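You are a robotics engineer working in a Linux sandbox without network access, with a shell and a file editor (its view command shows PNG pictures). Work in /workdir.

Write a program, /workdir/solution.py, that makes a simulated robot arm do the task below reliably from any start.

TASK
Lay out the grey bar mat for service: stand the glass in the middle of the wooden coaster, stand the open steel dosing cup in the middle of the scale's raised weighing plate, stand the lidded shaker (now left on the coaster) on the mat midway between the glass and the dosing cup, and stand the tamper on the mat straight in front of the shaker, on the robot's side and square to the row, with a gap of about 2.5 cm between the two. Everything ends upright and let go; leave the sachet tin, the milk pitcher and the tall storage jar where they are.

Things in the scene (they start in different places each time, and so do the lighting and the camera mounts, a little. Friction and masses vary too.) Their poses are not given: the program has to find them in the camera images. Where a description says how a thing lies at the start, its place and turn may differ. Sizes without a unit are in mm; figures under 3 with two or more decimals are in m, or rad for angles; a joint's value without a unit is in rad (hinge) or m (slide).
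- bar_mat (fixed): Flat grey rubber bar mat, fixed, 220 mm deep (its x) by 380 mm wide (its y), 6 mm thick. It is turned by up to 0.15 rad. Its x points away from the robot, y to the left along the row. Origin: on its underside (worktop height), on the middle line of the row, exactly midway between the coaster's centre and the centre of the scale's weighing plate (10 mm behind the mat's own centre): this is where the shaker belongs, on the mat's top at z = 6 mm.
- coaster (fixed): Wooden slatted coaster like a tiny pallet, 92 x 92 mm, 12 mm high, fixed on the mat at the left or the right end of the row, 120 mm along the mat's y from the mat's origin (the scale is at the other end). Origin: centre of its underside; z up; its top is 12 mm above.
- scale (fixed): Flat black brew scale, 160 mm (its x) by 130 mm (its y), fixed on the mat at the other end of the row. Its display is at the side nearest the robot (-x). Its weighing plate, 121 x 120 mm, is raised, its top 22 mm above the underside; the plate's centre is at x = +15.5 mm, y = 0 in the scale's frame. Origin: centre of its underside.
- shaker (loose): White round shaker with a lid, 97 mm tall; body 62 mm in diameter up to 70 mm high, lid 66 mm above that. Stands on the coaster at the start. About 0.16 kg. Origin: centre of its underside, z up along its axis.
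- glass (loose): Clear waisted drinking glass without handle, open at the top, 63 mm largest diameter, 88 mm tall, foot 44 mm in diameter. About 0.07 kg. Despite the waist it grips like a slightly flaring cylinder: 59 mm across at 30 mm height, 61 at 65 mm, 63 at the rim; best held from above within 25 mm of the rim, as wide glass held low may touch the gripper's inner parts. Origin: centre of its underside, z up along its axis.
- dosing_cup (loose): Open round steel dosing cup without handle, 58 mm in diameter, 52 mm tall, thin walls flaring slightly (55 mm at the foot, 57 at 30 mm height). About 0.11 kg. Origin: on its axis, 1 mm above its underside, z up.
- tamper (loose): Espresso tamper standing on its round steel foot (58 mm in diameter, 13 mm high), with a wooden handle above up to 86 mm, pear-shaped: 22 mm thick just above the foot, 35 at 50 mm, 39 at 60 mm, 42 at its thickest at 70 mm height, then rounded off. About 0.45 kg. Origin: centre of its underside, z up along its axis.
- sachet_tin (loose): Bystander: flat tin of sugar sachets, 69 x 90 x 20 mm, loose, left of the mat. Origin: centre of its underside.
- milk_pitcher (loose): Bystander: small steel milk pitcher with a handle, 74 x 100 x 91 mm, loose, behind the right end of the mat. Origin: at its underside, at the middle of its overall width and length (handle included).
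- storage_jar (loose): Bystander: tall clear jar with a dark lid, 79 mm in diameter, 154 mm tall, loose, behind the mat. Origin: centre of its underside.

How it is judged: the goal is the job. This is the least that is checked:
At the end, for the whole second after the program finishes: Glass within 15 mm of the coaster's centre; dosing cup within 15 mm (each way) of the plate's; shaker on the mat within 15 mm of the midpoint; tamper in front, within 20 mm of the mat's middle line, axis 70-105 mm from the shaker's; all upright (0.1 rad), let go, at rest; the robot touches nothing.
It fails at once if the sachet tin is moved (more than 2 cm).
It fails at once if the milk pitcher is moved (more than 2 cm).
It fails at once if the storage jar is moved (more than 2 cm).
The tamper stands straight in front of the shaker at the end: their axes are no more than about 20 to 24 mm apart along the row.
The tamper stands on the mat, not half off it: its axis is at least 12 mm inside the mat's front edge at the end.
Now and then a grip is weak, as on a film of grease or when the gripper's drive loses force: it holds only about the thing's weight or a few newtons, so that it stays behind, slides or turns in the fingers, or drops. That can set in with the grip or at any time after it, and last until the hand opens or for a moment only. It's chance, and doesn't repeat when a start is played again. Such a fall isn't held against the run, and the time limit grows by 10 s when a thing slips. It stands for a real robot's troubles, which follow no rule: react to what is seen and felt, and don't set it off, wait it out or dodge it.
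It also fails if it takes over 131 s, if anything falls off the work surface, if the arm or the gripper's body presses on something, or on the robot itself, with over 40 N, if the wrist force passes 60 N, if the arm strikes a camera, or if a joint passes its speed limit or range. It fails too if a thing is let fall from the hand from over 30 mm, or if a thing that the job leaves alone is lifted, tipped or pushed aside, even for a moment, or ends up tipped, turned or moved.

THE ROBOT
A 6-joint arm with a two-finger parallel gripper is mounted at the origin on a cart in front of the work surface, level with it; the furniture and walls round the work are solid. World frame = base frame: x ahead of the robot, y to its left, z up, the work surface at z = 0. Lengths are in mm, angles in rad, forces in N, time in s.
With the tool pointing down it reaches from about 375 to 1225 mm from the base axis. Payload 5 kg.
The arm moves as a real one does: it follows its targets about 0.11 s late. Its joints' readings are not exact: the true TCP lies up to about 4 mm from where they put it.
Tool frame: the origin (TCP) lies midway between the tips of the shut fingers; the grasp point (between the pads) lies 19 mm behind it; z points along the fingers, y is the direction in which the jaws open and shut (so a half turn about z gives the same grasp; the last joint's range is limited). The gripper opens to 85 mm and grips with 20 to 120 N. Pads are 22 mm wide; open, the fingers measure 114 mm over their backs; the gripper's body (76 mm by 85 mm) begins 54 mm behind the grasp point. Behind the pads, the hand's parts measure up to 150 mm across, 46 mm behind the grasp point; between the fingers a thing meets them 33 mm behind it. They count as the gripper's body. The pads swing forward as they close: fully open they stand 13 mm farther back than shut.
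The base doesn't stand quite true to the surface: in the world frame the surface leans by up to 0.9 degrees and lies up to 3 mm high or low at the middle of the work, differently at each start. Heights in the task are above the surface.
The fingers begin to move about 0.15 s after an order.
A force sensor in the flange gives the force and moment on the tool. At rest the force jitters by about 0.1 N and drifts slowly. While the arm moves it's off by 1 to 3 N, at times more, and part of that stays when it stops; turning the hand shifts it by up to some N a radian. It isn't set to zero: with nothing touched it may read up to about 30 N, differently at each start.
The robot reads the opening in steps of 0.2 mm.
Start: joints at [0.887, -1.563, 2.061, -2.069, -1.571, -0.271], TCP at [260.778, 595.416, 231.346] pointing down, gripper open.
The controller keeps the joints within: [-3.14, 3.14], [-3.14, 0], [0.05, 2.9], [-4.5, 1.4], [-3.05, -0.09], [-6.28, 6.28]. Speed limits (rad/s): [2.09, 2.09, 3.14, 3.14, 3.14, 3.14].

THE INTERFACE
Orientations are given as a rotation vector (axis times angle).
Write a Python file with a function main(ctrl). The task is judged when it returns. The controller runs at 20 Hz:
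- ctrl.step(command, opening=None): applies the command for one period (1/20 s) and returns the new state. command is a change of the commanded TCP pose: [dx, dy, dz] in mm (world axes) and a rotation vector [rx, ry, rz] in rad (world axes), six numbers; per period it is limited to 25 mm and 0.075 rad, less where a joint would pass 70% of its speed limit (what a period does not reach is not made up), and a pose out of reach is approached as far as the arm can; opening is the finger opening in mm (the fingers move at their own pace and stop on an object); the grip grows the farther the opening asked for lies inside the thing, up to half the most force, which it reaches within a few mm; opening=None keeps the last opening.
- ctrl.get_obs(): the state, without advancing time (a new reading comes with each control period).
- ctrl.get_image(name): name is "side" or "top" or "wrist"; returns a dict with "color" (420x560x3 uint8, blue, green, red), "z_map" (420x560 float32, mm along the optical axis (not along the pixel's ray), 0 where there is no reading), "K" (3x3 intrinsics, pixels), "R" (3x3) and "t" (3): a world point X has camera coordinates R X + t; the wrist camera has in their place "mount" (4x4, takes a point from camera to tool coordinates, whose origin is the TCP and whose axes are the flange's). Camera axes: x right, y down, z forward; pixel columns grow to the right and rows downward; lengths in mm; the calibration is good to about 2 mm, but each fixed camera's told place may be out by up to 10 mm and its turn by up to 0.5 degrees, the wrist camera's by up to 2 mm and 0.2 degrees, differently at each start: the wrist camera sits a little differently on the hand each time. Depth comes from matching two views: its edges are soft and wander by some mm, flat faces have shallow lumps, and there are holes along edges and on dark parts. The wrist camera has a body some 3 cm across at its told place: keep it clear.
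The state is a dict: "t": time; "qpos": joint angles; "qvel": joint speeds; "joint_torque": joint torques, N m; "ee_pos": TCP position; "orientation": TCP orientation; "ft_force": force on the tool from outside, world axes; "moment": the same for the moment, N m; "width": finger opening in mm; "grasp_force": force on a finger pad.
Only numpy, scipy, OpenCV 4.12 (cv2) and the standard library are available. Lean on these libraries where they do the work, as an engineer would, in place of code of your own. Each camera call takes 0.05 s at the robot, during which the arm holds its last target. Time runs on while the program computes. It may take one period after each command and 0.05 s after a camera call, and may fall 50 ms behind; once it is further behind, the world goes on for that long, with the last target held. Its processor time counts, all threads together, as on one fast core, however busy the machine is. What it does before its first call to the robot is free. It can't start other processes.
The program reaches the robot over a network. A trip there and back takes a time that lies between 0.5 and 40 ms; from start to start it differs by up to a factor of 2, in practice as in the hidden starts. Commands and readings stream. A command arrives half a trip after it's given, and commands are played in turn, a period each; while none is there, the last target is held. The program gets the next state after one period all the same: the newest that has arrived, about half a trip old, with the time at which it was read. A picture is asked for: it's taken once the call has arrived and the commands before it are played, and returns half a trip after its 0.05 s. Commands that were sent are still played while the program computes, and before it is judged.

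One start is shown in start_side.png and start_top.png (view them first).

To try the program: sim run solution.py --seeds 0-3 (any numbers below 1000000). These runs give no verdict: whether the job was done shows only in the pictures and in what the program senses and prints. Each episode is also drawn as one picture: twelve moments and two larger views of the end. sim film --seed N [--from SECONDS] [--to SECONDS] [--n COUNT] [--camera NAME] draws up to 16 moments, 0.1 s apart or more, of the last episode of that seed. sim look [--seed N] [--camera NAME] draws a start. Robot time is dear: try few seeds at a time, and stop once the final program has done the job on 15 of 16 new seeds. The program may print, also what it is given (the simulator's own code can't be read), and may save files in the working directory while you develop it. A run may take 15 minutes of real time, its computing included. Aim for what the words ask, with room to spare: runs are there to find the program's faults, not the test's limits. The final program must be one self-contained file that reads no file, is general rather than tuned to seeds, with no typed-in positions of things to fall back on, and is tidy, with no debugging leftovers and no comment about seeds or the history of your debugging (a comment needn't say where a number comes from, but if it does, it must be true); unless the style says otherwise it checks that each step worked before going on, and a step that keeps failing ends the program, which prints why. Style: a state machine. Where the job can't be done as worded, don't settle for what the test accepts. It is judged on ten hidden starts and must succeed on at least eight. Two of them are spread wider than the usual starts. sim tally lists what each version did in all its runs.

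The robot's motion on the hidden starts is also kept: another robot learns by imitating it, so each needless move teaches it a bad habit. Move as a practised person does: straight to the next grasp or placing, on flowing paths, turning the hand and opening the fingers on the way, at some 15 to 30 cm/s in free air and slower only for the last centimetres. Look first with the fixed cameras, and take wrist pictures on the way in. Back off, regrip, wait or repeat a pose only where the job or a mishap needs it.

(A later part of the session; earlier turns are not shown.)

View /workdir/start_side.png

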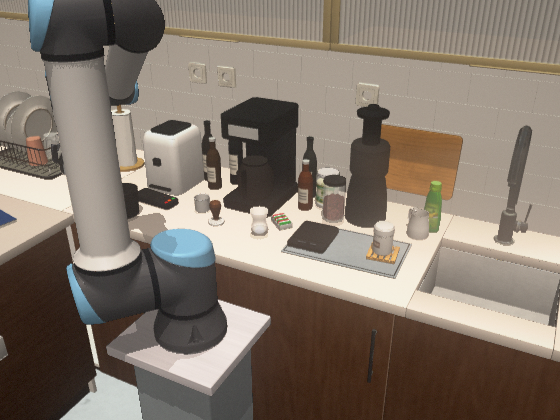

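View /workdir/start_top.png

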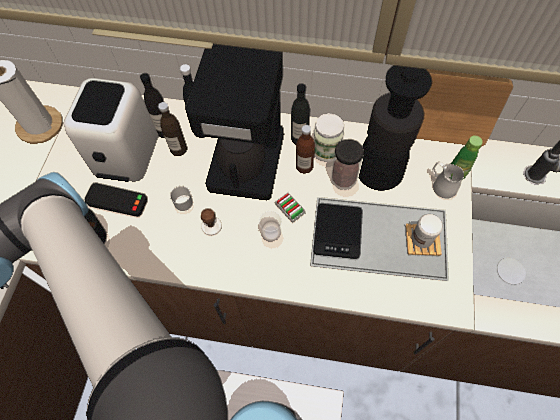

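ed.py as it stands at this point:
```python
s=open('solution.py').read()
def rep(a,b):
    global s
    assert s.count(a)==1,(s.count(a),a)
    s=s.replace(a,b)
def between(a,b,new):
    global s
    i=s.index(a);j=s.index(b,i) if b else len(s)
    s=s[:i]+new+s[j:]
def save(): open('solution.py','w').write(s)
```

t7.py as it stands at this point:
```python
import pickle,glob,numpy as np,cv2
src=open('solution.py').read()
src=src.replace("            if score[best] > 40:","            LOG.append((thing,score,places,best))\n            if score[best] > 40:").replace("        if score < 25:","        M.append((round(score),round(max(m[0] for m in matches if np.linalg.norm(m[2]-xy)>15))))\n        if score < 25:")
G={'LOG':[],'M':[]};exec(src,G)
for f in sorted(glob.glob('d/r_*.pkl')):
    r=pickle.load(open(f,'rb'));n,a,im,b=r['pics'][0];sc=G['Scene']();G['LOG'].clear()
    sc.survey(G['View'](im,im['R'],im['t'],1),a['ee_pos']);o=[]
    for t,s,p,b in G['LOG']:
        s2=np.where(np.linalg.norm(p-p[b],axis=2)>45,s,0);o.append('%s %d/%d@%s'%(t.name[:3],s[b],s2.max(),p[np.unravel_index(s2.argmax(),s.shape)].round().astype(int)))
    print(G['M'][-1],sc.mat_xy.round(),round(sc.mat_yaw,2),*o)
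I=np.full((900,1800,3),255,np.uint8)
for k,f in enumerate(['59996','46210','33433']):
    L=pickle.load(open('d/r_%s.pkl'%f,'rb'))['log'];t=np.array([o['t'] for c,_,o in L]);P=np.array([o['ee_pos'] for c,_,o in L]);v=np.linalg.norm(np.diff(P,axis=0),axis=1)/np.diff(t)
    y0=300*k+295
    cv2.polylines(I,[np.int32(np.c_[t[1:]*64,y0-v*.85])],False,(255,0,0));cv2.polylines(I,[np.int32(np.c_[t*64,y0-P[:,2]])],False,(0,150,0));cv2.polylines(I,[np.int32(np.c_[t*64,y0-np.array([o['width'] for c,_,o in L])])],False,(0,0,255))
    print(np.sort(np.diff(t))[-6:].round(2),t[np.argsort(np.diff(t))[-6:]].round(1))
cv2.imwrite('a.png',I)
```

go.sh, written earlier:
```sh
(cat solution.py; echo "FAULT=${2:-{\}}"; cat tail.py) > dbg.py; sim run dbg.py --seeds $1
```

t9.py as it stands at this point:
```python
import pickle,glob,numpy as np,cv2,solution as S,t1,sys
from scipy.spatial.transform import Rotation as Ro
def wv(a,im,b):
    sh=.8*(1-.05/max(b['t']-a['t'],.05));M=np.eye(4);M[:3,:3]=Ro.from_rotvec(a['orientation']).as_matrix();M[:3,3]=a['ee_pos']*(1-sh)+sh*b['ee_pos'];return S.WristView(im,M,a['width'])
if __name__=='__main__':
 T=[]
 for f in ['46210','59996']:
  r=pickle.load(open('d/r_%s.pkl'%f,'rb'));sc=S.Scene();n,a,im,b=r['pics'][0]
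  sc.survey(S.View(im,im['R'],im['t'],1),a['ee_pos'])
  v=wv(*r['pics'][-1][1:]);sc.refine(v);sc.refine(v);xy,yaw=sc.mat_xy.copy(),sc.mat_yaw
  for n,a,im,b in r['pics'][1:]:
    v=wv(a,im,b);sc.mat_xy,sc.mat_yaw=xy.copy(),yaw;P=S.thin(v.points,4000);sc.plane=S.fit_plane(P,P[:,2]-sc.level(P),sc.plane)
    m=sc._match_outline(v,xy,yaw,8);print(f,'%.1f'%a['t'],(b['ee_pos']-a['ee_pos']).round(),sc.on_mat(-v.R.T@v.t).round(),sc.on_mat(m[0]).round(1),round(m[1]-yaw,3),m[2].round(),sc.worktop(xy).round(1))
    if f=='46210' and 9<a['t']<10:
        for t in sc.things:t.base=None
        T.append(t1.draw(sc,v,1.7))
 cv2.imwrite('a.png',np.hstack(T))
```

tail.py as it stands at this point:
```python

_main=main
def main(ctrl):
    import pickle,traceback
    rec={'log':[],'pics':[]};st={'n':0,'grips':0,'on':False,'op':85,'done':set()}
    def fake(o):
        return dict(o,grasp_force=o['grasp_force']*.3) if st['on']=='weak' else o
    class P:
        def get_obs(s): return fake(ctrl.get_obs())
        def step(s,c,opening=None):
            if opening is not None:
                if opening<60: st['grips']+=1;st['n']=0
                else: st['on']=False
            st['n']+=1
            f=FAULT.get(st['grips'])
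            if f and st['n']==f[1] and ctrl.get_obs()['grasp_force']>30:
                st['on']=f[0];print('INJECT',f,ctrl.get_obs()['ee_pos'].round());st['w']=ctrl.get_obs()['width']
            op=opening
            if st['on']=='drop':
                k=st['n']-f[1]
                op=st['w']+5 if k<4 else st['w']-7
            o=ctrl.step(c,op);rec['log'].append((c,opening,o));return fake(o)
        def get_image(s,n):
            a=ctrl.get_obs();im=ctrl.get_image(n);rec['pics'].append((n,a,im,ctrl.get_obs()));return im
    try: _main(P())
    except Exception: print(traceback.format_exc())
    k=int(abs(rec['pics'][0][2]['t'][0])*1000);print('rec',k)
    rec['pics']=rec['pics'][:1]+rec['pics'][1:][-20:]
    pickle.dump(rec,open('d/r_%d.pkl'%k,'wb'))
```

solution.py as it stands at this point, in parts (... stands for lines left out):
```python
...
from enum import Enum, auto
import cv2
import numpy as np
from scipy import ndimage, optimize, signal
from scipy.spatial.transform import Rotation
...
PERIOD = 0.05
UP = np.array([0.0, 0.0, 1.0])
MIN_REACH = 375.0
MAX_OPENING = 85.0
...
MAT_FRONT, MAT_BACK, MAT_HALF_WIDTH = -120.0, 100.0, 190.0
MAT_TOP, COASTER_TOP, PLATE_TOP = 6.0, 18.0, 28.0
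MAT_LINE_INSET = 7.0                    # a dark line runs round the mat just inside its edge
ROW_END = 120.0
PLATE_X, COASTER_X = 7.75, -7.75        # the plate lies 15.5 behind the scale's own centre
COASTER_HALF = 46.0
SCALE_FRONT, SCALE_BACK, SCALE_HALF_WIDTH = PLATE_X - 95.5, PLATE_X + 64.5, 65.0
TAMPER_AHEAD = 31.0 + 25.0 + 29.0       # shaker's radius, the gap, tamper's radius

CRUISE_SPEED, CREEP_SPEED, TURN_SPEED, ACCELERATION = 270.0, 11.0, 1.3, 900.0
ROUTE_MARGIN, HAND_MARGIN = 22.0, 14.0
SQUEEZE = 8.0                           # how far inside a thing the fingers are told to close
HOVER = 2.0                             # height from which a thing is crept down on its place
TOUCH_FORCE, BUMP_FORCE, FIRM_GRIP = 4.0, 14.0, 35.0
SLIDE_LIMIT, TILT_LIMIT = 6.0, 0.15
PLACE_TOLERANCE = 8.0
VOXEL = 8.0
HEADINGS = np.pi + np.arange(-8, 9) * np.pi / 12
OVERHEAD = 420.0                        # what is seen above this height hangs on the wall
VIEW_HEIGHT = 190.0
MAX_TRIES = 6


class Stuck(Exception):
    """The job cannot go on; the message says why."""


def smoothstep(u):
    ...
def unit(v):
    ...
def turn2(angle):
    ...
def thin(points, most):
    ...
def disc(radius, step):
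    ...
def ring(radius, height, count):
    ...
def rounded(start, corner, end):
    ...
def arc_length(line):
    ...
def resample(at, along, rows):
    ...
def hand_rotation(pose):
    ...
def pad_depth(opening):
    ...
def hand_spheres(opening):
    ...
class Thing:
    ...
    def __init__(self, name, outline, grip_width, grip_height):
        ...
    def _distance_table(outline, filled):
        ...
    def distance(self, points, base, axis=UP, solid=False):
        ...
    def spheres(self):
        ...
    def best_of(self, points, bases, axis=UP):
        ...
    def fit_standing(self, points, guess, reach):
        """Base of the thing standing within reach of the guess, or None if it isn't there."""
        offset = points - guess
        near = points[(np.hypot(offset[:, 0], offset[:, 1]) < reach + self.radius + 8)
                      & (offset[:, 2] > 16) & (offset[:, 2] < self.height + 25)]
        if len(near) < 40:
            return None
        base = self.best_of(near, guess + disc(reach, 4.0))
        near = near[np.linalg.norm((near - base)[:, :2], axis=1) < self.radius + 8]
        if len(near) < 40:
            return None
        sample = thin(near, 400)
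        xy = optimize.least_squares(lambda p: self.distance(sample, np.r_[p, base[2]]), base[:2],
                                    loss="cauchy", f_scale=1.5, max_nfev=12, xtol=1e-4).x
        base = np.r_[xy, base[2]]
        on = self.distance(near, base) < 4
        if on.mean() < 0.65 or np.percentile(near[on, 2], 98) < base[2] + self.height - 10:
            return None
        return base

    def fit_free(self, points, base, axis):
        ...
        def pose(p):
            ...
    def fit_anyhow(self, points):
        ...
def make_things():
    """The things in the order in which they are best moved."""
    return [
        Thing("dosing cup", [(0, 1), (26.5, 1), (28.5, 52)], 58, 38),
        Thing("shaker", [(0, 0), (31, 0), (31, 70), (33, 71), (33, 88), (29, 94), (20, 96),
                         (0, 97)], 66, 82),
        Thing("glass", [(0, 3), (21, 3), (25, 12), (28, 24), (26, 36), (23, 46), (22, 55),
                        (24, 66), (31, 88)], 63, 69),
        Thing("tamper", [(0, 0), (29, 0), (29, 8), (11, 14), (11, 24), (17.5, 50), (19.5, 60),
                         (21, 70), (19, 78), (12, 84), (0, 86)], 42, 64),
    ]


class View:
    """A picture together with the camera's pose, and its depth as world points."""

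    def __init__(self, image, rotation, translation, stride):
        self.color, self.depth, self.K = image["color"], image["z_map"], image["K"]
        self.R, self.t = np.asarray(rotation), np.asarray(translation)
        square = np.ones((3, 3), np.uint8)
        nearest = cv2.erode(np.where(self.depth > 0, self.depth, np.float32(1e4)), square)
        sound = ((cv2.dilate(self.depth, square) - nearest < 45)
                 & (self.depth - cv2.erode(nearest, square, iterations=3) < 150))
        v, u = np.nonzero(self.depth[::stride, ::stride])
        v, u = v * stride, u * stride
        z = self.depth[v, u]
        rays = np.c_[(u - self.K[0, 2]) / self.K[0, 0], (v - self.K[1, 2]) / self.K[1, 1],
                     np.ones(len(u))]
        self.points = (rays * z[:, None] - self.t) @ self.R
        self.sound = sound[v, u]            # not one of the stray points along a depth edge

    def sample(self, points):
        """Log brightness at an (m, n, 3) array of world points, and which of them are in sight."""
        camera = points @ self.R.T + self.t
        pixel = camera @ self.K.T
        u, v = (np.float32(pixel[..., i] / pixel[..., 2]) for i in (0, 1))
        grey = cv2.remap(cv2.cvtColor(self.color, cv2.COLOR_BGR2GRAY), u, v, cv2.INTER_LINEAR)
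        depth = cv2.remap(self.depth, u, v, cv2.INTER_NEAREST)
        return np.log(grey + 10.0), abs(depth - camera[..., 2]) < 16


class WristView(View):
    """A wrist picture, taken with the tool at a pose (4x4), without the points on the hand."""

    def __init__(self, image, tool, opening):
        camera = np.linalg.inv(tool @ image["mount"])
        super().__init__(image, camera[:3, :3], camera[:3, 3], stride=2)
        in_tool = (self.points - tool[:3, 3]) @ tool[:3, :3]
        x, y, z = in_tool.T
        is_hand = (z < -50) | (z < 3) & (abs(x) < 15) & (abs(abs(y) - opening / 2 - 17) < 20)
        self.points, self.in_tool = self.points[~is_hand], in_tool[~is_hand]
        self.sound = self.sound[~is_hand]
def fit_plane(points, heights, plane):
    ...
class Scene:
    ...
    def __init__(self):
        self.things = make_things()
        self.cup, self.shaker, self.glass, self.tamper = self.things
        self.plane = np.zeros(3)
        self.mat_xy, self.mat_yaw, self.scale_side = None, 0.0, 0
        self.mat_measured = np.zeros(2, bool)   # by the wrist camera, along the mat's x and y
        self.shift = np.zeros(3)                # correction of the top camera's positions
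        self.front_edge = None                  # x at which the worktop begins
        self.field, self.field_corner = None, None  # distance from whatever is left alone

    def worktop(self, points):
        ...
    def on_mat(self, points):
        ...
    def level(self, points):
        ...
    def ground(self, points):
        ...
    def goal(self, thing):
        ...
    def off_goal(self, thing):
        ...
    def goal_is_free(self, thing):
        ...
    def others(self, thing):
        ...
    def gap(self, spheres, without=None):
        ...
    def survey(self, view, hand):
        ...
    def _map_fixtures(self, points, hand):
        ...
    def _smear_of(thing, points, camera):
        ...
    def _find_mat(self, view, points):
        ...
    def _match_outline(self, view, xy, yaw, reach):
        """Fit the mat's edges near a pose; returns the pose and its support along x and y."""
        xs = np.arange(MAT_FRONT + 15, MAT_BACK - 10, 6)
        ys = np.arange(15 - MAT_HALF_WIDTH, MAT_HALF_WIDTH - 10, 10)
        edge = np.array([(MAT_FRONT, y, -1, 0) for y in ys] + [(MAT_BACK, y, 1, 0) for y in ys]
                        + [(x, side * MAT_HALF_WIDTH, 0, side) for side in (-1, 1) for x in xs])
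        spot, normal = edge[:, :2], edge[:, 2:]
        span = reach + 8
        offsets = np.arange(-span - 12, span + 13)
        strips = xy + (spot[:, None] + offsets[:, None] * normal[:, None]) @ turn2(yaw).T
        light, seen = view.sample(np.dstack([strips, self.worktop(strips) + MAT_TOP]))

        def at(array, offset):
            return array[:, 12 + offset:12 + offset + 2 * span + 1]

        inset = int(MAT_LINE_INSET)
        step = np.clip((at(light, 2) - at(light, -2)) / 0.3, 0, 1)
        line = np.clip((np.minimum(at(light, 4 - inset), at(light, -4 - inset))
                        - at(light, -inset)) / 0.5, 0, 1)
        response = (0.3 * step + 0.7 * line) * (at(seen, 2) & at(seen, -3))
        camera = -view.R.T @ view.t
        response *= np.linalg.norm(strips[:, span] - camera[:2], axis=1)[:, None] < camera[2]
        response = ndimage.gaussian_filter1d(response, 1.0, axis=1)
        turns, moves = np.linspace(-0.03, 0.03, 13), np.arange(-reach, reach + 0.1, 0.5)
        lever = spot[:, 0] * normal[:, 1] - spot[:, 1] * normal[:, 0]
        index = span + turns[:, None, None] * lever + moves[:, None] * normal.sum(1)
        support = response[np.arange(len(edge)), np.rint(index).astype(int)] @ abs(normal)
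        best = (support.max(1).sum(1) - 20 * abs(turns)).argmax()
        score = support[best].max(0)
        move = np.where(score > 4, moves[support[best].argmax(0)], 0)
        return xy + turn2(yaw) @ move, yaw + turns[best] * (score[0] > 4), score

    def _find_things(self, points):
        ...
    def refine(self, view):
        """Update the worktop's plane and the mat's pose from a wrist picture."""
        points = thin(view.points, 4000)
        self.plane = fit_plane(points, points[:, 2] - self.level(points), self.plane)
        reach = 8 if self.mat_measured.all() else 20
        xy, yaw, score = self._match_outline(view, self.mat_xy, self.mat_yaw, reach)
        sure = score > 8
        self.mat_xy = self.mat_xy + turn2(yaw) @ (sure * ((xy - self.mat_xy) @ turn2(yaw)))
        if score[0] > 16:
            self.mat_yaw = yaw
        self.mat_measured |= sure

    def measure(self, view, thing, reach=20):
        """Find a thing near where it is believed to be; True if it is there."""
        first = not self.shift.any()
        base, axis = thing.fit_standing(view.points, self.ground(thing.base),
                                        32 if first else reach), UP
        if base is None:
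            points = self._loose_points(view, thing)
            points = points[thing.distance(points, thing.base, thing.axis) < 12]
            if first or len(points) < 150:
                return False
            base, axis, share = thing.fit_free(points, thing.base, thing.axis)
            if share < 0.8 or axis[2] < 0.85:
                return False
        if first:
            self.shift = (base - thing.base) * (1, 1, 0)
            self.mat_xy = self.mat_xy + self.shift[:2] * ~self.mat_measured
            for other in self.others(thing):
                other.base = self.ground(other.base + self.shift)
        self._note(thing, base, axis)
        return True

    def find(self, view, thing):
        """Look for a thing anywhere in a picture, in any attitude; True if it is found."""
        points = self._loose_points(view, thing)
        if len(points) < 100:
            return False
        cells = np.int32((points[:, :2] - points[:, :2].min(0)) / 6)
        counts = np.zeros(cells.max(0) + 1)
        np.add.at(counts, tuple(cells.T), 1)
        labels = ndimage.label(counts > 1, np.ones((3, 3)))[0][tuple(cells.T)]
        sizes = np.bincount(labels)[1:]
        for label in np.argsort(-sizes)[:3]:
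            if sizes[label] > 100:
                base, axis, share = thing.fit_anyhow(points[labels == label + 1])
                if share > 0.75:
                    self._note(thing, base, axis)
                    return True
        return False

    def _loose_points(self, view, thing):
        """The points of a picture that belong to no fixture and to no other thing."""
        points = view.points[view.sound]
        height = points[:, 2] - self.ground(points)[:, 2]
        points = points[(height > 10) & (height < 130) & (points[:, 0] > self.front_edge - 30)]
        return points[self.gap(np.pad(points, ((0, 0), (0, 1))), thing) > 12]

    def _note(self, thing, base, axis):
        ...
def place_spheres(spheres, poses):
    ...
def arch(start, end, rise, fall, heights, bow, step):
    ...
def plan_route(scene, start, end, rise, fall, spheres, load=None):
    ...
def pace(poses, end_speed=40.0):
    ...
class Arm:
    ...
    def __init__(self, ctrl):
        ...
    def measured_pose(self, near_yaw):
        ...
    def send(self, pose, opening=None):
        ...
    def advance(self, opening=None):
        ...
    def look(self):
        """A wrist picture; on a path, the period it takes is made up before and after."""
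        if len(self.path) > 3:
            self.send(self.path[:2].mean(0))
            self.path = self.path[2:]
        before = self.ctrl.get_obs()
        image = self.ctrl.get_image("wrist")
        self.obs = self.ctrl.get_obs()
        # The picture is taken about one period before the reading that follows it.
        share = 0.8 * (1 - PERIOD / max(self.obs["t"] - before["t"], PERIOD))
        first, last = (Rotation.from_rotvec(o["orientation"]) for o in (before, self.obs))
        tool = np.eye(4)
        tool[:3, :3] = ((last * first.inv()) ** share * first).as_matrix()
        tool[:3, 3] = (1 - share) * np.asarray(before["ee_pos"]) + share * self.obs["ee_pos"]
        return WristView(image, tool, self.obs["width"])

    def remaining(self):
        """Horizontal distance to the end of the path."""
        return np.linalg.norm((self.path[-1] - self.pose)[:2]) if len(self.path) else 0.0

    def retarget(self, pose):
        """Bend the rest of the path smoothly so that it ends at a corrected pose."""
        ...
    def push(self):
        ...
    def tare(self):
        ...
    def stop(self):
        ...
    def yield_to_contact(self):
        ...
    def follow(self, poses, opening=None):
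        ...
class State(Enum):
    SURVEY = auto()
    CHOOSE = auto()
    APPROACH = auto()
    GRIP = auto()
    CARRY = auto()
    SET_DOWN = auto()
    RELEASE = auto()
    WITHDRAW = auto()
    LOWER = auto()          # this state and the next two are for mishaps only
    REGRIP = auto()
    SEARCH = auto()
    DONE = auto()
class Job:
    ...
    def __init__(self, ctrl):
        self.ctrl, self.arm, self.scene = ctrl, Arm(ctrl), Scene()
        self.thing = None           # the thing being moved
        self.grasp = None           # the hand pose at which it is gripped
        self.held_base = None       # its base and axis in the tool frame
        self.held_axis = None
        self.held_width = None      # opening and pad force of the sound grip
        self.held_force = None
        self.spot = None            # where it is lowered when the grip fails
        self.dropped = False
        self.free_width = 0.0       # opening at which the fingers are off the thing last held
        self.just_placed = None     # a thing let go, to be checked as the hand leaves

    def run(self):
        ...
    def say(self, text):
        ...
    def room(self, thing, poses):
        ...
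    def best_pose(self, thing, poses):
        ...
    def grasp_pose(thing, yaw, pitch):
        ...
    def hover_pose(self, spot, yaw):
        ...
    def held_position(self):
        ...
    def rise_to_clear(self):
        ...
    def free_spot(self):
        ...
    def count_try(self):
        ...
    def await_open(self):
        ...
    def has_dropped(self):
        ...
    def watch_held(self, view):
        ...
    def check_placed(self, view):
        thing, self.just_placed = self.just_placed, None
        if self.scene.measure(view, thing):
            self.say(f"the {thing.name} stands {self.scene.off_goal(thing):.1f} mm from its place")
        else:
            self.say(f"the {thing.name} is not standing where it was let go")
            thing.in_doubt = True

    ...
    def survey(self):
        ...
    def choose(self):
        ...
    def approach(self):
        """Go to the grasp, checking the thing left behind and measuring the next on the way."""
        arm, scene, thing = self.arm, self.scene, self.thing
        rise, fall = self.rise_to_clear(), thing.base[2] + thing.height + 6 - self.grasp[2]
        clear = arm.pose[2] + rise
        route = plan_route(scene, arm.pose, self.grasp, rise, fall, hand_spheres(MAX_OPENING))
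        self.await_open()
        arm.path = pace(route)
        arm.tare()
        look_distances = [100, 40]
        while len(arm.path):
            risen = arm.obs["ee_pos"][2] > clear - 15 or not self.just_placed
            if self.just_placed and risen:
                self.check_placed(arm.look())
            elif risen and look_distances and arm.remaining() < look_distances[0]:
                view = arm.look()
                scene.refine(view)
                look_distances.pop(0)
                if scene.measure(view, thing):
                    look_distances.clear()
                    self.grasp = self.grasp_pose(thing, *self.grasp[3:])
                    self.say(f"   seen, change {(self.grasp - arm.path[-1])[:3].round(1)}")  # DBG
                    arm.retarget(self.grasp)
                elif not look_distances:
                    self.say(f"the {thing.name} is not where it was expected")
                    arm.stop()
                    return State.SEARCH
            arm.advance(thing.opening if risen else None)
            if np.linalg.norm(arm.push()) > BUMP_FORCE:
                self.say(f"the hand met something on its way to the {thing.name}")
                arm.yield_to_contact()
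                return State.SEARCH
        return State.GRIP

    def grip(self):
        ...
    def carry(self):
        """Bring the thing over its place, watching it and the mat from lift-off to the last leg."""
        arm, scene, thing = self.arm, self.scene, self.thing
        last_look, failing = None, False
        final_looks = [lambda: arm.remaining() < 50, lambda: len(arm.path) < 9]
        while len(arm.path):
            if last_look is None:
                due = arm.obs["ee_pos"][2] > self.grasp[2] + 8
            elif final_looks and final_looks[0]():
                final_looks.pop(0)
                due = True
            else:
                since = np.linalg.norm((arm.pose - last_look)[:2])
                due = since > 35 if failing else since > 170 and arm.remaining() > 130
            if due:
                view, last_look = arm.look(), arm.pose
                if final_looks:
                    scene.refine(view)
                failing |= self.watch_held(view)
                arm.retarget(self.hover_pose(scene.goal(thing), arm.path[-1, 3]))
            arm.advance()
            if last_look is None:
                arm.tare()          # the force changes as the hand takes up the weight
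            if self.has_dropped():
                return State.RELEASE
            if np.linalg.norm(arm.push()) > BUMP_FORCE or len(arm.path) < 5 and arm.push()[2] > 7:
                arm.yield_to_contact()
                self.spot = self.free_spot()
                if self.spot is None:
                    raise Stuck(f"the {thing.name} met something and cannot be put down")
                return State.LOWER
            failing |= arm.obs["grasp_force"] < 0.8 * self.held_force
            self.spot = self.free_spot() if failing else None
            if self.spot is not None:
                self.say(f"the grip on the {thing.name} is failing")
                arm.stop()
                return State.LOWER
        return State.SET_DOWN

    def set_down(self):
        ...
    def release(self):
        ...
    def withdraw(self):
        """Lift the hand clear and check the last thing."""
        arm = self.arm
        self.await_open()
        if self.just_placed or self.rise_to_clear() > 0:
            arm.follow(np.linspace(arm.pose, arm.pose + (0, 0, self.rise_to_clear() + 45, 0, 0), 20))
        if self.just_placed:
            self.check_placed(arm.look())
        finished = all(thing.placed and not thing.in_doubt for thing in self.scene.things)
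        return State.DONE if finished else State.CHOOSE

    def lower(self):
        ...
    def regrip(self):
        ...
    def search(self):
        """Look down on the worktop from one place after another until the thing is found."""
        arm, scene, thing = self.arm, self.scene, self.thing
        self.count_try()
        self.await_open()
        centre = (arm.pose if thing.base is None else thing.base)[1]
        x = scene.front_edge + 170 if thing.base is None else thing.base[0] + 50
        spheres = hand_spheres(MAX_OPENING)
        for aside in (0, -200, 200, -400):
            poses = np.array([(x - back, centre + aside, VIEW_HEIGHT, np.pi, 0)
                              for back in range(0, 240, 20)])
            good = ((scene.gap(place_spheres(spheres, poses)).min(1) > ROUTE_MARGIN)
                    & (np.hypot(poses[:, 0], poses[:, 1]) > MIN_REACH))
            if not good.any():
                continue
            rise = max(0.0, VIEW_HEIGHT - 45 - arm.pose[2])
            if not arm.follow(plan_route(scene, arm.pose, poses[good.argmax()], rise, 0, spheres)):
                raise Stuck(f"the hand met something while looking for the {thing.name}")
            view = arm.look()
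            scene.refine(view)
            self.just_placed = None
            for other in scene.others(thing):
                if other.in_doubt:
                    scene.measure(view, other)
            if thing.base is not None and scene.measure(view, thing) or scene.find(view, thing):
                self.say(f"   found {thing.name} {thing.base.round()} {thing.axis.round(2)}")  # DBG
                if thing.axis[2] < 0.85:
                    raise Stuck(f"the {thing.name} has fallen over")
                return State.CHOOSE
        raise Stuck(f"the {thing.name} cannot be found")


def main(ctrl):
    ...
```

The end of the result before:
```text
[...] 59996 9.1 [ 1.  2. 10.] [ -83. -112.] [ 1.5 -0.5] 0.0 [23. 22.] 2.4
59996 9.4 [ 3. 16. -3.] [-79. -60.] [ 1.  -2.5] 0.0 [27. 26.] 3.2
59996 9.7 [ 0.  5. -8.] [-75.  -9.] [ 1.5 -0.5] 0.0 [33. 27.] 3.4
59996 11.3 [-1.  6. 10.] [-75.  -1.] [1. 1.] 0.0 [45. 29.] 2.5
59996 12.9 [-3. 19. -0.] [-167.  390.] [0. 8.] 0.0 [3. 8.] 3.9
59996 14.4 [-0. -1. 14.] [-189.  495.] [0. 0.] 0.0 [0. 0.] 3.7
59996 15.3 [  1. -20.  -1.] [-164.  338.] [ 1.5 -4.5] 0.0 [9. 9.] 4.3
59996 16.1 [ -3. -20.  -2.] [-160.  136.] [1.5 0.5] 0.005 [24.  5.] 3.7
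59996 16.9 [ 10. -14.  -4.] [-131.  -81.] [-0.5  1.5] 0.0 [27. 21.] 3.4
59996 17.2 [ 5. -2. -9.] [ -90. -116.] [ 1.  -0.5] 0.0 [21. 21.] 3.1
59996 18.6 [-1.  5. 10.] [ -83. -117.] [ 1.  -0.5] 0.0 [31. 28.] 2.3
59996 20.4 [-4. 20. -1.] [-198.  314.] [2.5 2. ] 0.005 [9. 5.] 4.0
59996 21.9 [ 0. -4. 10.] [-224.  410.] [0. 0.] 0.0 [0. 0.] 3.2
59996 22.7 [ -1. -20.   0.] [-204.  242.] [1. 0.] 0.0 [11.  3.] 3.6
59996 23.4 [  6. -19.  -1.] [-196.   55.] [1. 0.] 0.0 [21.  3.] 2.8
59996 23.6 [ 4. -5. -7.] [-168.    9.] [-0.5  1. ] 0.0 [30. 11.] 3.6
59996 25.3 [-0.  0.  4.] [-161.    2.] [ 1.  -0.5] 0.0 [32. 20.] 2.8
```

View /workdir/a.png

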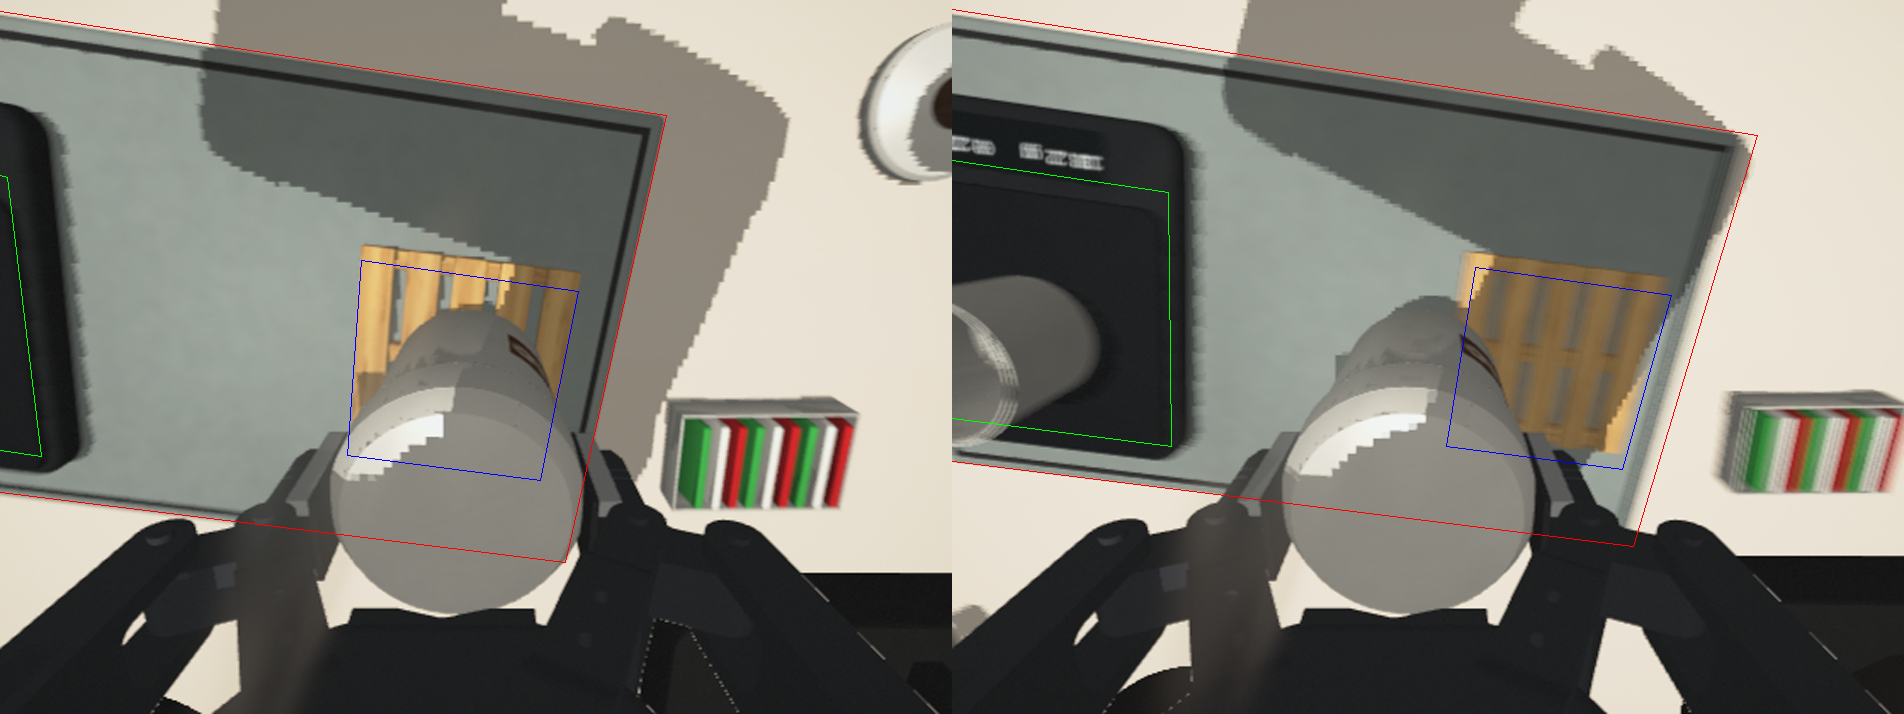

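```bash
cd /workdir; python3 - <<'E'
from ed import *
rep("response = (0.3 * step + 0.7 * line) *","response = line * (0.6 + 0.4 * step) *")
rep("xs = np.arange(MAT_FRONT + 15, MAT_BACK - 10, 6)","xs = np.arange(MAT_FRONT + 11, MAT_BACK - 10, 4)")
rep("""        move = np.where(score > 4, moves[support[best].argmax(0)], 0)
        return xy + turn2(yaw) @ move, yaw + turns[best] * (score[0] > 4), score""","""        return xy + turn2(yaw) @ moves[support[best].argmax(0)], yaw + turns[best], score""")
rep("        self.mat_measured = np.zeros(2, bool)   # by the wrist camera, along the mat's x and y\n","        self.mat_variance = np.full(2, 100.0)   # of its position, along its own x and y\n")
between("        reach = 8 if self.mat_measured","    def measure(","""        reach = int(np.clip(3.5 * np.sqrt(self.mat_variance.max()), 8, 20))
        xy, yaw, support = self._match_outline(view, self.mat_xy, self.mat_yaw, reach)
        # An edge that moves across the picture is blurred, and counts for less.
        axes = turn2(self.mat_yaw)
        noise = 20 / np.maximum(support, 1) + (0.3 * view.motion[:2] @ axes) ** 2
        gain = (support > 3) * self.mat_variance / (self.mat_variance + noise)
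        self.mat_xy = self.mat_xy + axes @ (gain * ((xy - self.mat_xy) @ axes))
        self.mat_variance = (1 - gain) * self.mat_variance + 0.2
        if support[0] > 16:
            self.mat_yaw = (self.mat_yaw + yaw) / 2

""")
rep("""            self.mat_xy = self.mat_xy + self.shift[:2] * ~self.mat_measured
""","""            self.mat_xy = self.mat_xy + self.shift[:2] * (self.mat_variance >= 100)
            self.mat_variance = np.minimum(self.mat_variance, 16)
""")
rep('''"""A wrist picture, taken with the tool at a pose (4x4), without the points on the hand."""

    def __init__(self, image, tool, opening):
''','''"""A wrist picture, taken with the tool at a pose (4x4), without the points on the hand."""

    def __init__(self, image, tool, opening, motion):
        self.motion = motion                # how far the hand went while it was taken
''')
between('        tool[:3, 3] = (1 - share)','    def remaining','''        motion = np.subtract(self.obs["ee_pos"], before["ee_pos"])
        tool[:3, 3] = before["ee_pos"] + share * motion
        return WristView(image, tool, self.obs["width"], motion)

''')
rep("""                if final_looks:
                    scene.refine(view)
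""","""                scene.refine(view)
""")
rep("""        thing, self.just_placed = self.just_placed, None
""","""        thing, self.just_placed = self.just_placed, None
        self.scene.refine(view)
""")
save()
E
sed -i "s/S.WristView(im,M,a\['width'\])/S.WristView(im,M,a['width'],b['ee_pos']-a['ee_pos'])/" t9.py
python3 t7.py | head -20 | cut -c1-32 | tr '\n' ' '
cat > t10.py <<'E'
from t9 import *
import time
np.set_printoptions(linewidth=250,suppress=True)
for f in sorted(glob.glob('d/r_*.pkl')):
  r=pickle.load(open(f,'rb'));sc=S.Scene();n,a,im,b=r['pics'][0]
  if len(r['pics'])<15 or r['pics'][1][1]['t']>3: continue
  sc.survey(S.View(im,im['R'],im['t'],1),a['ee_pos']);E=[]
  for i,(n,a,im,b) in enumerate(r['pics'][1:]):
    v=wv(a,im,b);sc.refine(v)
    if i==0:sc.measure(v,sc.cup)
    E.append((a['t'],*sc.mat_xy))
  ref=np.array(E)[-1,1:];E=np.array(E);print(f);print(E[:,0].round(0).astype(int));print((E[:,1:]-ref).T.round().astype(int))
E
python3 t10.py
```

```text
(88, 23) [512. -46.] 0.08 sha 52 (65, 15) [ 505. -147.] -0.04 sha (83, 23) [ 498. -227.] -0.1 sha  (75, 14) [ 539. -242.] -0.1 sha  (85, 22) [ 543. -228.] 0.01 sha  (83, 22) [ 545. -187.] -0.14 sha (82, 30) [ 568. -235.] 0.12 sha  (82, 19) [ 518. -267.] -0.12 sha (83, 21) [ 558. -152.] -0.07 sha (74, 19) [ 515. -100.] -0.13 sha (51, 15) [ 513. -275.] 0.01 sha  (85, 21) [ 539. -211.] -0.15 sha (85, 21) [ 523. -155.] -0.12 sha (79, 15) [ 475. -151.] -0.14 sha (62, 14) [ 511. -199.] -0.14 sha (73, 15) [ 552. -229.] -0.08 sha (83, 17) [ 547. -200.] -0.04 sha (93, 24) [ 539. -286.] 0.02 sha  (80, 24) [ 542. -119.] 0.08 sha  (62, 14) [ 577. -219.] -0.03 sha d/r_32620.pkl
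[ 2  3  4  5  5  7  7  9  9 10 11 12 14 14 15 16 17 18 19 20 21 22]
[[-3  1  1  1  1  0  1  1  1  1  0  0  0  0  1  1  1  1  1  0  0  0]
 [ 1  1  1  1  1  1  1  1  1  0  0  0  1  1  1  1  1  1  1  1  0  0]]
d/r_35126.pkl
[ 2  4  5  5  7  8  9 10 11 13 14 15 15 17 18 20 21 21 22 24]
[[-6 -6  0  0  0  0  1  0  0  0  0  0  0  0  0  0  0  1  0  0]
 [ 3  2  1  1  1  1  1  1  0  0  0  1  1  0  1  1  1  1  1  0]]
d/r_35888.pkl
[ 2  4  5  5  6  7  8  9  9 10 12 14 14 14 14 15 15 16 17 18 18 19 20 20 21 23 25 26 27 27 29]
[[ 1  1  2  2  1  1  1  0  1  0  0  0  0  0  0  0  0  0  0  0  1  1  1  1  0  0  0  1  0  0  0]
 [-4 -4 -2 -1 -1 -1  0  0  1  1  1  1  1  1  1  1  1  1  1  1  1  1  0  0  0  0  0  1  1  0  0]]
d/r_42055.pkl
[ 2  3  4  5  7  7  9  9 11 12 14 15 16 16 18 20 22 23 23 24 26]
[[-3 -3 -3  0  0  0  0  0  0  0  0  1  0  0  0  0  0  0  1  0  0]
 [-1 -1 -1 -1  1  1  0  0  0  0  0  0  0  0  0  0  0  0  0  0  0]]
d/r_43163.pkl
[ 2  4  5  5  6  8  9 10 11 12 14 15 16 16 18 19 21 21 22 24]
[[-5 -5 -1  1  1  1  1  1  1  0  1  1  1  1  1  1  1  0  0  0]
 [ 1  1  1  1  1  1  1  0  0  0  0  0  0  0  1  1  1  1  1  0]]
d/r_47480.pkl
[ 2  3  4  5  6  7  8  9 10 12 14 15 15 16 16 18 20 22 22 24 24 26 26 28 29]
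[[-4 -4 -2 -1  0  0  0  0 -1 -1 -1 -1  0  0  0  0  0  0  0  0  0  0  0  0  0]
 [-1 -1  0  0  1  1  1  1  0  0  0  0  0  0  0  0  1  1  1  1  1  1  1  1  0]]
d/r_63080.pkl
[ 2  4  4  5  6  7  9  9 11 13 14 15 16 17 17 19 21 23 24]
[[ 0  0  1  1  1  1  0  0  0  0  0  0  0  0  0  0  0  0  0]
 [-3 -3  0 -1 -2 -2 -3 -3 -3 -3 -3 -3 -3 -3 -3 -3 -3 -3  0]]
d/r_63130.pkl
[ 2  4  4  4  4  4  4  4  5  6  7  8  8  9 10 11 11 13 13 14 14 16 17 18 19 20 21 22 24 25 25 26 26 28]
[[-2 -2  0  0  0  0  0  0  0  0  0  0  0  0  0  0  0  0  0  0  0  0  0  0  0  0  0  0  0  0  0  1  0  0]
 [-2 -1 -1 -1  0  0  0  0  0  0  0  0  0  0  0  0  0  0  0  0  0  0  0  0  0  0  0  0  0  0  0  0 -1  0]]
d/r_88118.pkl
[ 2  4  4  5  6  6  8  9 10 11 12 14 15 16 18 19 21 22 22 23 25]
[[5 5 5 2 1 1 0 0 0 0 0 0 0 0 0 0 0 0 1 0 0]
 [0 0 0 0 0 0 1 1 0 0 0 0 0 0 1 1 1 1 1 0 0]]
```

```bash
cd /workdir; python3 - <<'E'
from ed import *
rep("np.clip(3.5 * np.sqrt(self.mat_variance.max()), 8, 20)","np.clip(5 * np.sqrt(self.mat_variance.max()), 10, 20)")
save()
t=open('tail.py').read()
t=t.replace("ctrl.get_obs()));return im","""ctrl.get_obs()))
            if n=='top' and 'hide' in FAULT:
                sc=Scene();sc.survey(View(im,im['R'],im['t'],1),a['ee_pos']);c=im['K']@(im['R']@(sc.things[FAULT['hide']].base+40*UP)+im['t'])
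                im=dict(im,z_map=cv2.circle(im['z_map'].copy(),(int(c[0]/c[2]),int(c[1]/c[2])),22,0,-1))
            return im""")
open('tail.py','w').write(t)
E
F='held\|seen, \|touch at\|drawn'; sh go.sh 13 "{'hide':3,3:('drop',44)}" | grep -v "$F"; sh go.sh 19 "{1:('drop',34),4:('drop',30),5:('drop',30)}" | grep -v "$F"
```

```text
seed 13: stopped at 24.49 s: the arm or the gripper's body pressed on something with over 40 N (arm forearm on spring_tap_c4) (24.49 s, 0.96 s of it while the program computed)
  peaks (forces smoothed over 0.04 s; joint_speed as a share of its limit): {'wrist_N': 19.72, 'joint_speed': 0.47}
  printed:
      3.9 s     found tamper [428. 189.   7.] [0.01 0.01 1.  ]
      3.9 s     choose dosing cup [623.51 384.6   14.     3.14   0.  ] room 30
      5.6 s     grip 56.4 64 N route top 84 end [ 558.49 -116.53   48.55    3.14    0.  ]
      8.8 s     choose shaker [ 527.39 -348.01   78.02    3.14    0.  ] room 71
      9.6 s  the dosing cup stands 0.4 mm from its place
     11.3 s     grip 62.2 65 N route top 116 end [ 545.59 -234.24   67.01    3.14    0.  ]
     13.2 s     choose glass [465.39 271.99  50.4    3.14   0.  ] room 24
     13.9 s  the shaker stands 2.0 mm from its place
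     16.7 s     grip 60.2 63 N route top 165 end [ 528.53 -353.17   67.61    3.14    0.  ]
    INJECT ('drop', 44) [ 467. -117.  148.]
     18.9 s  the grip on the glass is failing
     19.2 s  the glass has slipped out of the hand
     20.7 s     found glass [ 491. -222.   11.] [0. 0. 1.]
     20.7 s     choose glass [ 491.17 -222.43   54.61    3.14    0.  ] room 17
     21.0 s  the glass is not where it was expected
     22.8 s     found glass [ 846. -663.  -33.] [ 0.2  -0.17  0.97]
     22.8 s     choose glass [ 859.77 -674.62    8.77    3.14    0.  ] room 54
1 run
seed 19: ran (17.39 s, 0.44 s of it while the program computed)
  peaks (forces smoothed over 0.04 s; joint_speed as a share of its limit): {'wrist_N': 46.12, 'joint_speed': 0.56}
  printed:
      0.0 s     choose dosing cup [452.47 440.51  14.     3.14   0.  ] room 28
      2.8 s     grip 56.4 63 N route top 133 end [ 502.51 -233.43   43.55    3.14    0.  ]
    INJECT ('drop', 34) [412. 194. 131.]
      4.5 s  the grip on the dosing cup is failing
      4.8 s  the dosing cup has slipped out of the hand
      5.2 s     choose dosing cup [455.51 145.29  15.95   2.88   0.  ] room 15
      6.8 s     grip 50.0 0 N route top 80 end [ 503.51 -234.99   44.41    3.14    0.  ]
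      6.8 s  no firm grip on the dosing cup
      8.2 s     grip 50.0 0 N route top 80 end [ 503.51 -234.99   44.41    3.14    0.  ]
      8.2 s  no firm grip on the dosing cup
      9.9 s     found dosing cup [409. 119.   7.] [-0.02 -0.01  1.  ]
      9.9 s     choose dosing cup [408.41 118.39  20.78   3.93   0.  ] room 22
     11.6 s     grip 56.4 61 N route top 79 end [ 503.9  -235.58   44.41    3.14    0.  ]
     12.0 s  the grip on the dosing cup is failing
    INJECT ('drop', 30) [406. 117.  17.]
     14.1 s     grip 56.4 61 N route top 80 end [ 504.19 -235.53   45.59    3.14   -0.  ]
    INJECT ('drop', 30) [430. -74.  73.]
     15.4 s  the grip on the dosing cup is failing
     15.7 s  the dosing cup has slipped out of the hand
    stopped: the dosing cup could not be placed in 6 tries
    rec 46210
1 run
```

```bash
cd /workdir; sim film --seed 13 --from 18.8 --to 22.8 --n 16 --camera wrist; sim film --seed 19 --from 4.4 --to 9.9 --n 16 --camera wrist
```

```text
picture: /workdir/pics/part_3_13.png
picture: /workdir/pics/part_4_19.png
```

View /workdir/pics/part_3_13.png

View /workdir/pics/part_4_19.png

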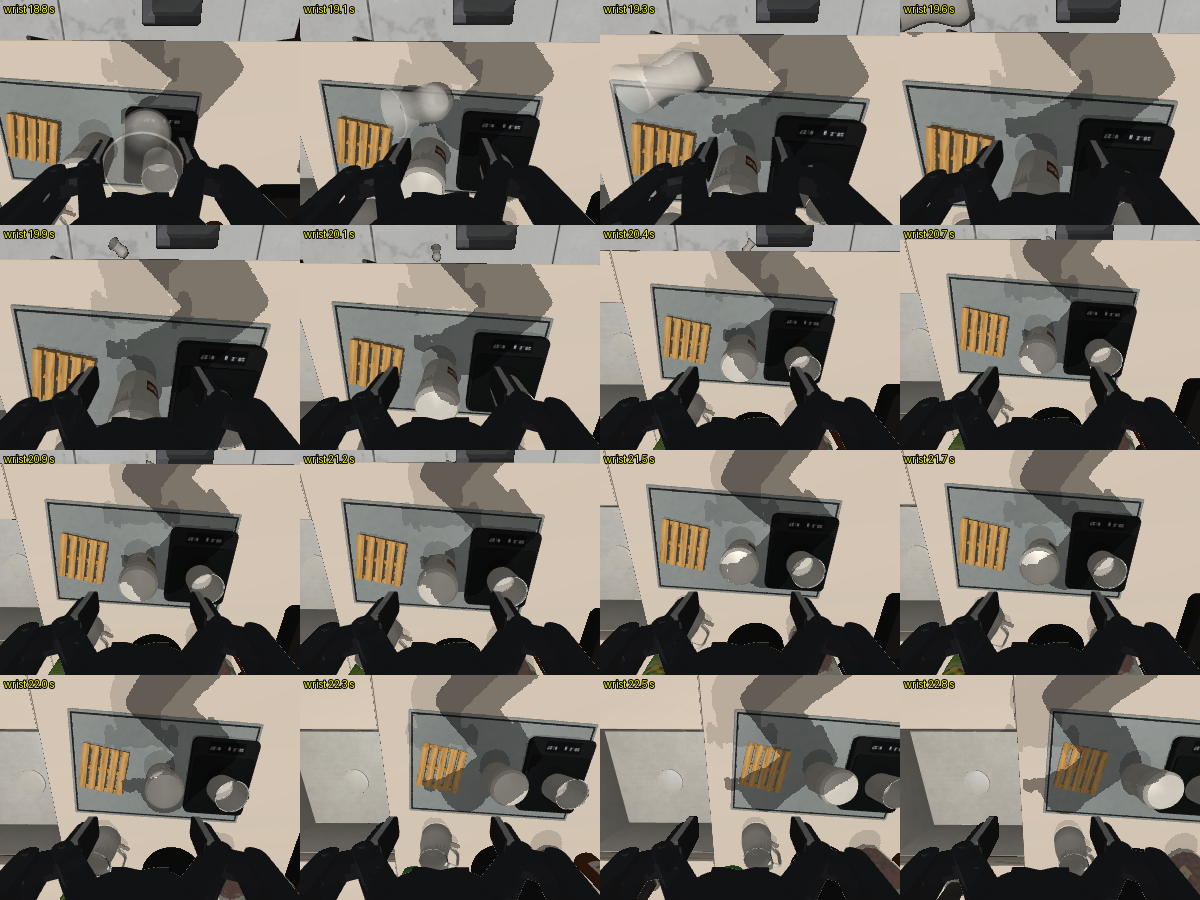

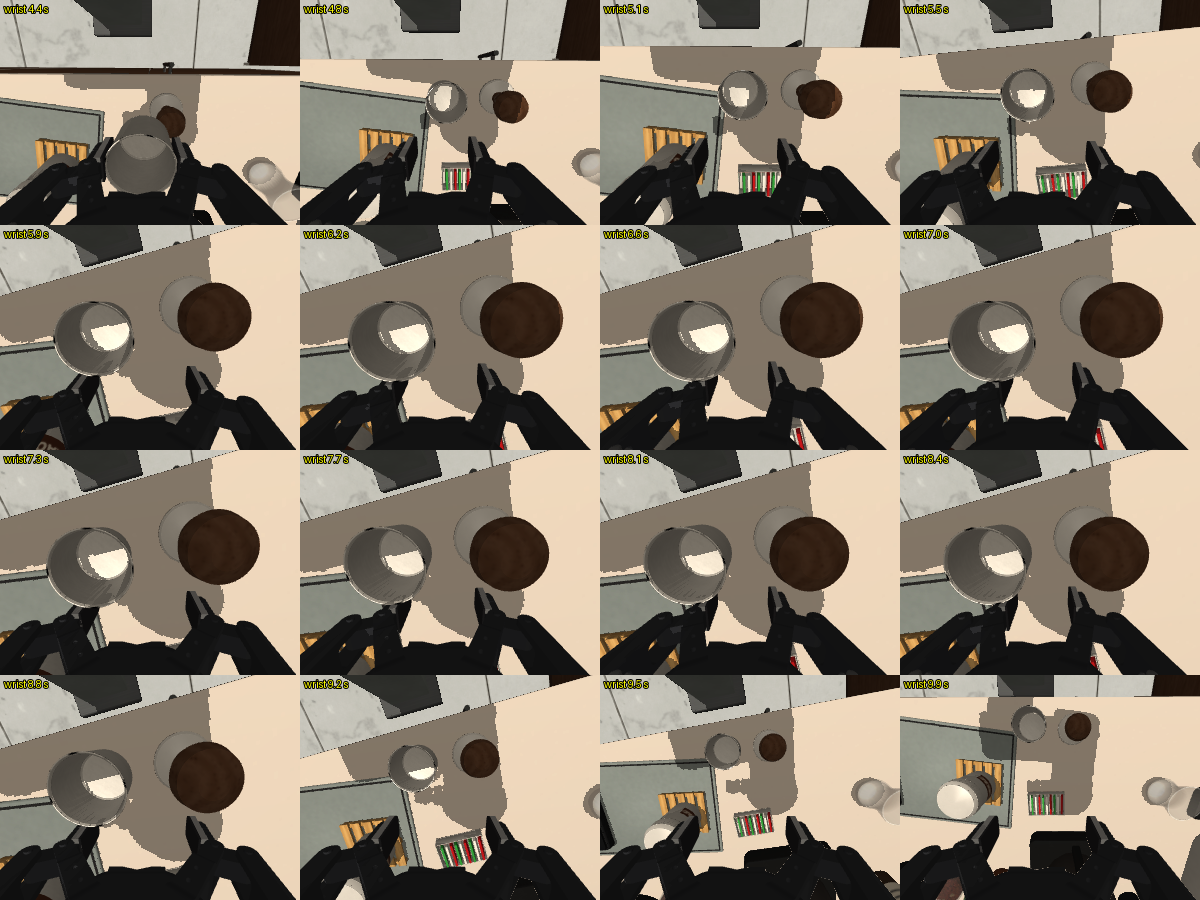

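```bash
cd /workdir; python3 - <<'E'
from ed import *
rep("""        on = self.distance(near, base) < 4
        if on.mean() < 0.65 or np.percentile(near[on, 2], 98) < base[2] + self.height - 10:
            return None
        return base
""","""        fits = (self.distance(near, base) < 4).mean() > 0.65
        return base if fits and self.top_is_seen(near, base, UP) else None

    def top_is_seen(self, points, base, axis):
        \"\"\"Whether points lie on the thing's top most of the way round, not just along one side.\"\"\"
        offset = points[self.distance(points, base, axis) < 4] - base
        offset = offset[offset @ axis > self.height - 12] - axis * self.height
        sectors = np.histogram(np.arctan2(offset[:, 1], offset[:, 0]), 12, (-np.pi, np.pi))[0]
        return (sectors > 1).sum() >= 8
""")
rep("""            if share < 0.8 or axis[2] < 0.85:
""","""            if share < 0.8 or axis[2] < UPRIGHT_ENOUGH or not thing.top_is_seen(points, base, axis):
""")
rep("""                base, axis, share = thing.fit_anyhow(points[labels == label + 1])
                if share > 0.75:
""","""                cluster = points[labels == label + 1]
                base, axis, share = thing.fit_anyhow(cluster)
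                lying = axis[2] < UPRIGHT_ENOUGH
                if share > 0.75 and (lying or thing.top_is_seen(cluster, base, axis)):
""")
rep("if thing.axis[2] < 0.85:","if thing.axis[2] < UPRIGHT_ENOUGH:")
rep("PLACE_TOLERANCE = 8.0\n","PLACE_TOLERANCE = 8.0\nUPRIGHT_ENOUGH = 0.9                    # cosine of the most lean at which a thing is gripped\n")
rep('''        """The points of a picture that belong to no fixture and to no other thing."""
        points = view.points[view.sound]
        height = points[:, 2] - self.ground(points)[:, 2]
        points = points[(height > 10) & (height < 130) & (points[:, 0] > self.front_edge - 30)]
''','''        """The points in the mapped space that belong to no fixture and to no other thing."""
        points = view.points[view.sound]
        cells = (points - self.field_corner)[:, :2] / VOXEL
        mapped = ((cells > 10) & (cells < np.array(self.field.shape[:2]) - 10)).all(1)
        height = points[:, 2] - self.ground(points)[:, 2]
        points = points[mapped & (height > 10) & (height < 130)]
''')
rep("""            self.just_placed = None
            for other""","""            if self.just_placed:
                self.just_placed.in_doubt, self.just_placed = True, None
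            for other""")
rep("MAX_TRIES = 6","MAX_TRIES = 8")
rep("look_distances = [100, 40]","look_distances = [100, 40] if scene.shift.any() else [140, 80, 30]")
save()
E
cat > t11.py <<'E'
from t9 import *
for f in sorted(glob.glob('d/r_*.pkl')):
  r=pickle.load(open(f,'rb'));sc=S.Scene();n,a,im,b=r['pics'][0]
  sc.survey(S.View(im,im['R'],im['t'],1),a['ee_pos']);o=[]
  orig=[t.base.copy() for t in sc.things]
  for i,(n,a,im,b) in enumerate(r['pics'][1:]):
    if a['width']<64.5 : continue
    v=wv(a,im,b);sc.refine(v)
    for t,b0 in zip(sc.things,orig):
      for g in (b0,sc.goal(t)):
        if np.linalg.norm((g-a['ee_pos'])[:2])<(150 if g is b0 else 20) and a['ee_pos'][2]>50:
          x=t.fit_standing(v.points,sc.ground(g),28)
          f0=t.top_is_seen;t.top_is_seen=lambda *a:True;y=t.fit_standing(v.points,sc.ground(g),28);del t.top_is_seen
          if y is not None:o.append(t.name[0]+('+' if x is not None else '-(%.0f,%s)'%(a['t'],(y-a['ee_pos']).round()[:2])))
  print(f,*o)
E
python3 t11.py
```

```text
d/r_32620.pkl d+ g+ t-(2,[120.  88.]) d+ s+ s-(7,[  7. -49.]) s+ g+ g+ t+ t+
d/r_33433.pkl g+ g+ t+ t+
d/r_35126.pkl d-(2,[  44. -116.]) g+ d+ s+ s-(8,[ -3. -44.]) s+ g+ g+ t+ t+
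d/r_35670.pkl g+ t+ s-(33,[  73. -127.]) t+
d/r_35888.pkl d+ t+ d+ s+ s+ g+ t+ g+ t+ t+
d/r_38416.pkl d+ t+ d+
d/r_39751.pkl d+ s+ s-(8,[ -4. -39.]) s+ g+ t+ g+ s-(19,[  79. -138.]) t+ t+
d/r_42055.pkl d+ t+ d+ s+ s-(7,[ 4. 38.]) s+ g+ g+ t+ s-(26,[  79. -128.]) t+
d/r_43163.pkl d+ g+ d+ s+ s-(9,[ -6. -50.]) s+ g+ t+ g+ t+ t+
d/r_46210.pkl s-(5,[  70. -110.]) t+ s-(5,[  70. -109.]) t+ s+ t+ s+ t+
d/r_46417.pkl d+ s+ s+ g+ t-(16,[123.  49.]) g+ t+ s-(27,[ 82. 121.]) t+
d/r_47480.pkl d+ g+ d+ s+ s+ g+ t+ g+ t+ t+ t+ s-(29,[  76. -131.]) t+
d/r_52640.pkl d+ s+ s-(8,[-10. -49.]) s+ g+ g+ t+ t+
d/r_58529.pkl g+ t+ t+
d/r_59927.pkl d+ s+ s-(8,[ -7. -34.]) s+ g+ g+ t+ t+
d/r_59996.pkl d+ s+ s-(8,[ 5. 43.]) s+ g+ t+ g+ t+ s-(25,[  77. -122.]) t+
d/r_62344.pkl d+ s+ s-(7,[-2. 29.]) s+ g+ g+ t+ s-(25,[  82. -123.]) t+
d/r_63080.pkl d+ t+ d+ s+ s+ g+ g+ t+ t+
d/r_63130.pkl d-(2,[ 36. -98.]) g+ d+ s+ s+ s+ g+ g+ t+ t+
d/r_88118.pkl d+ t-(2,[-17. -86.]) d+ s+ s+ g+ g+ t+ t+
```

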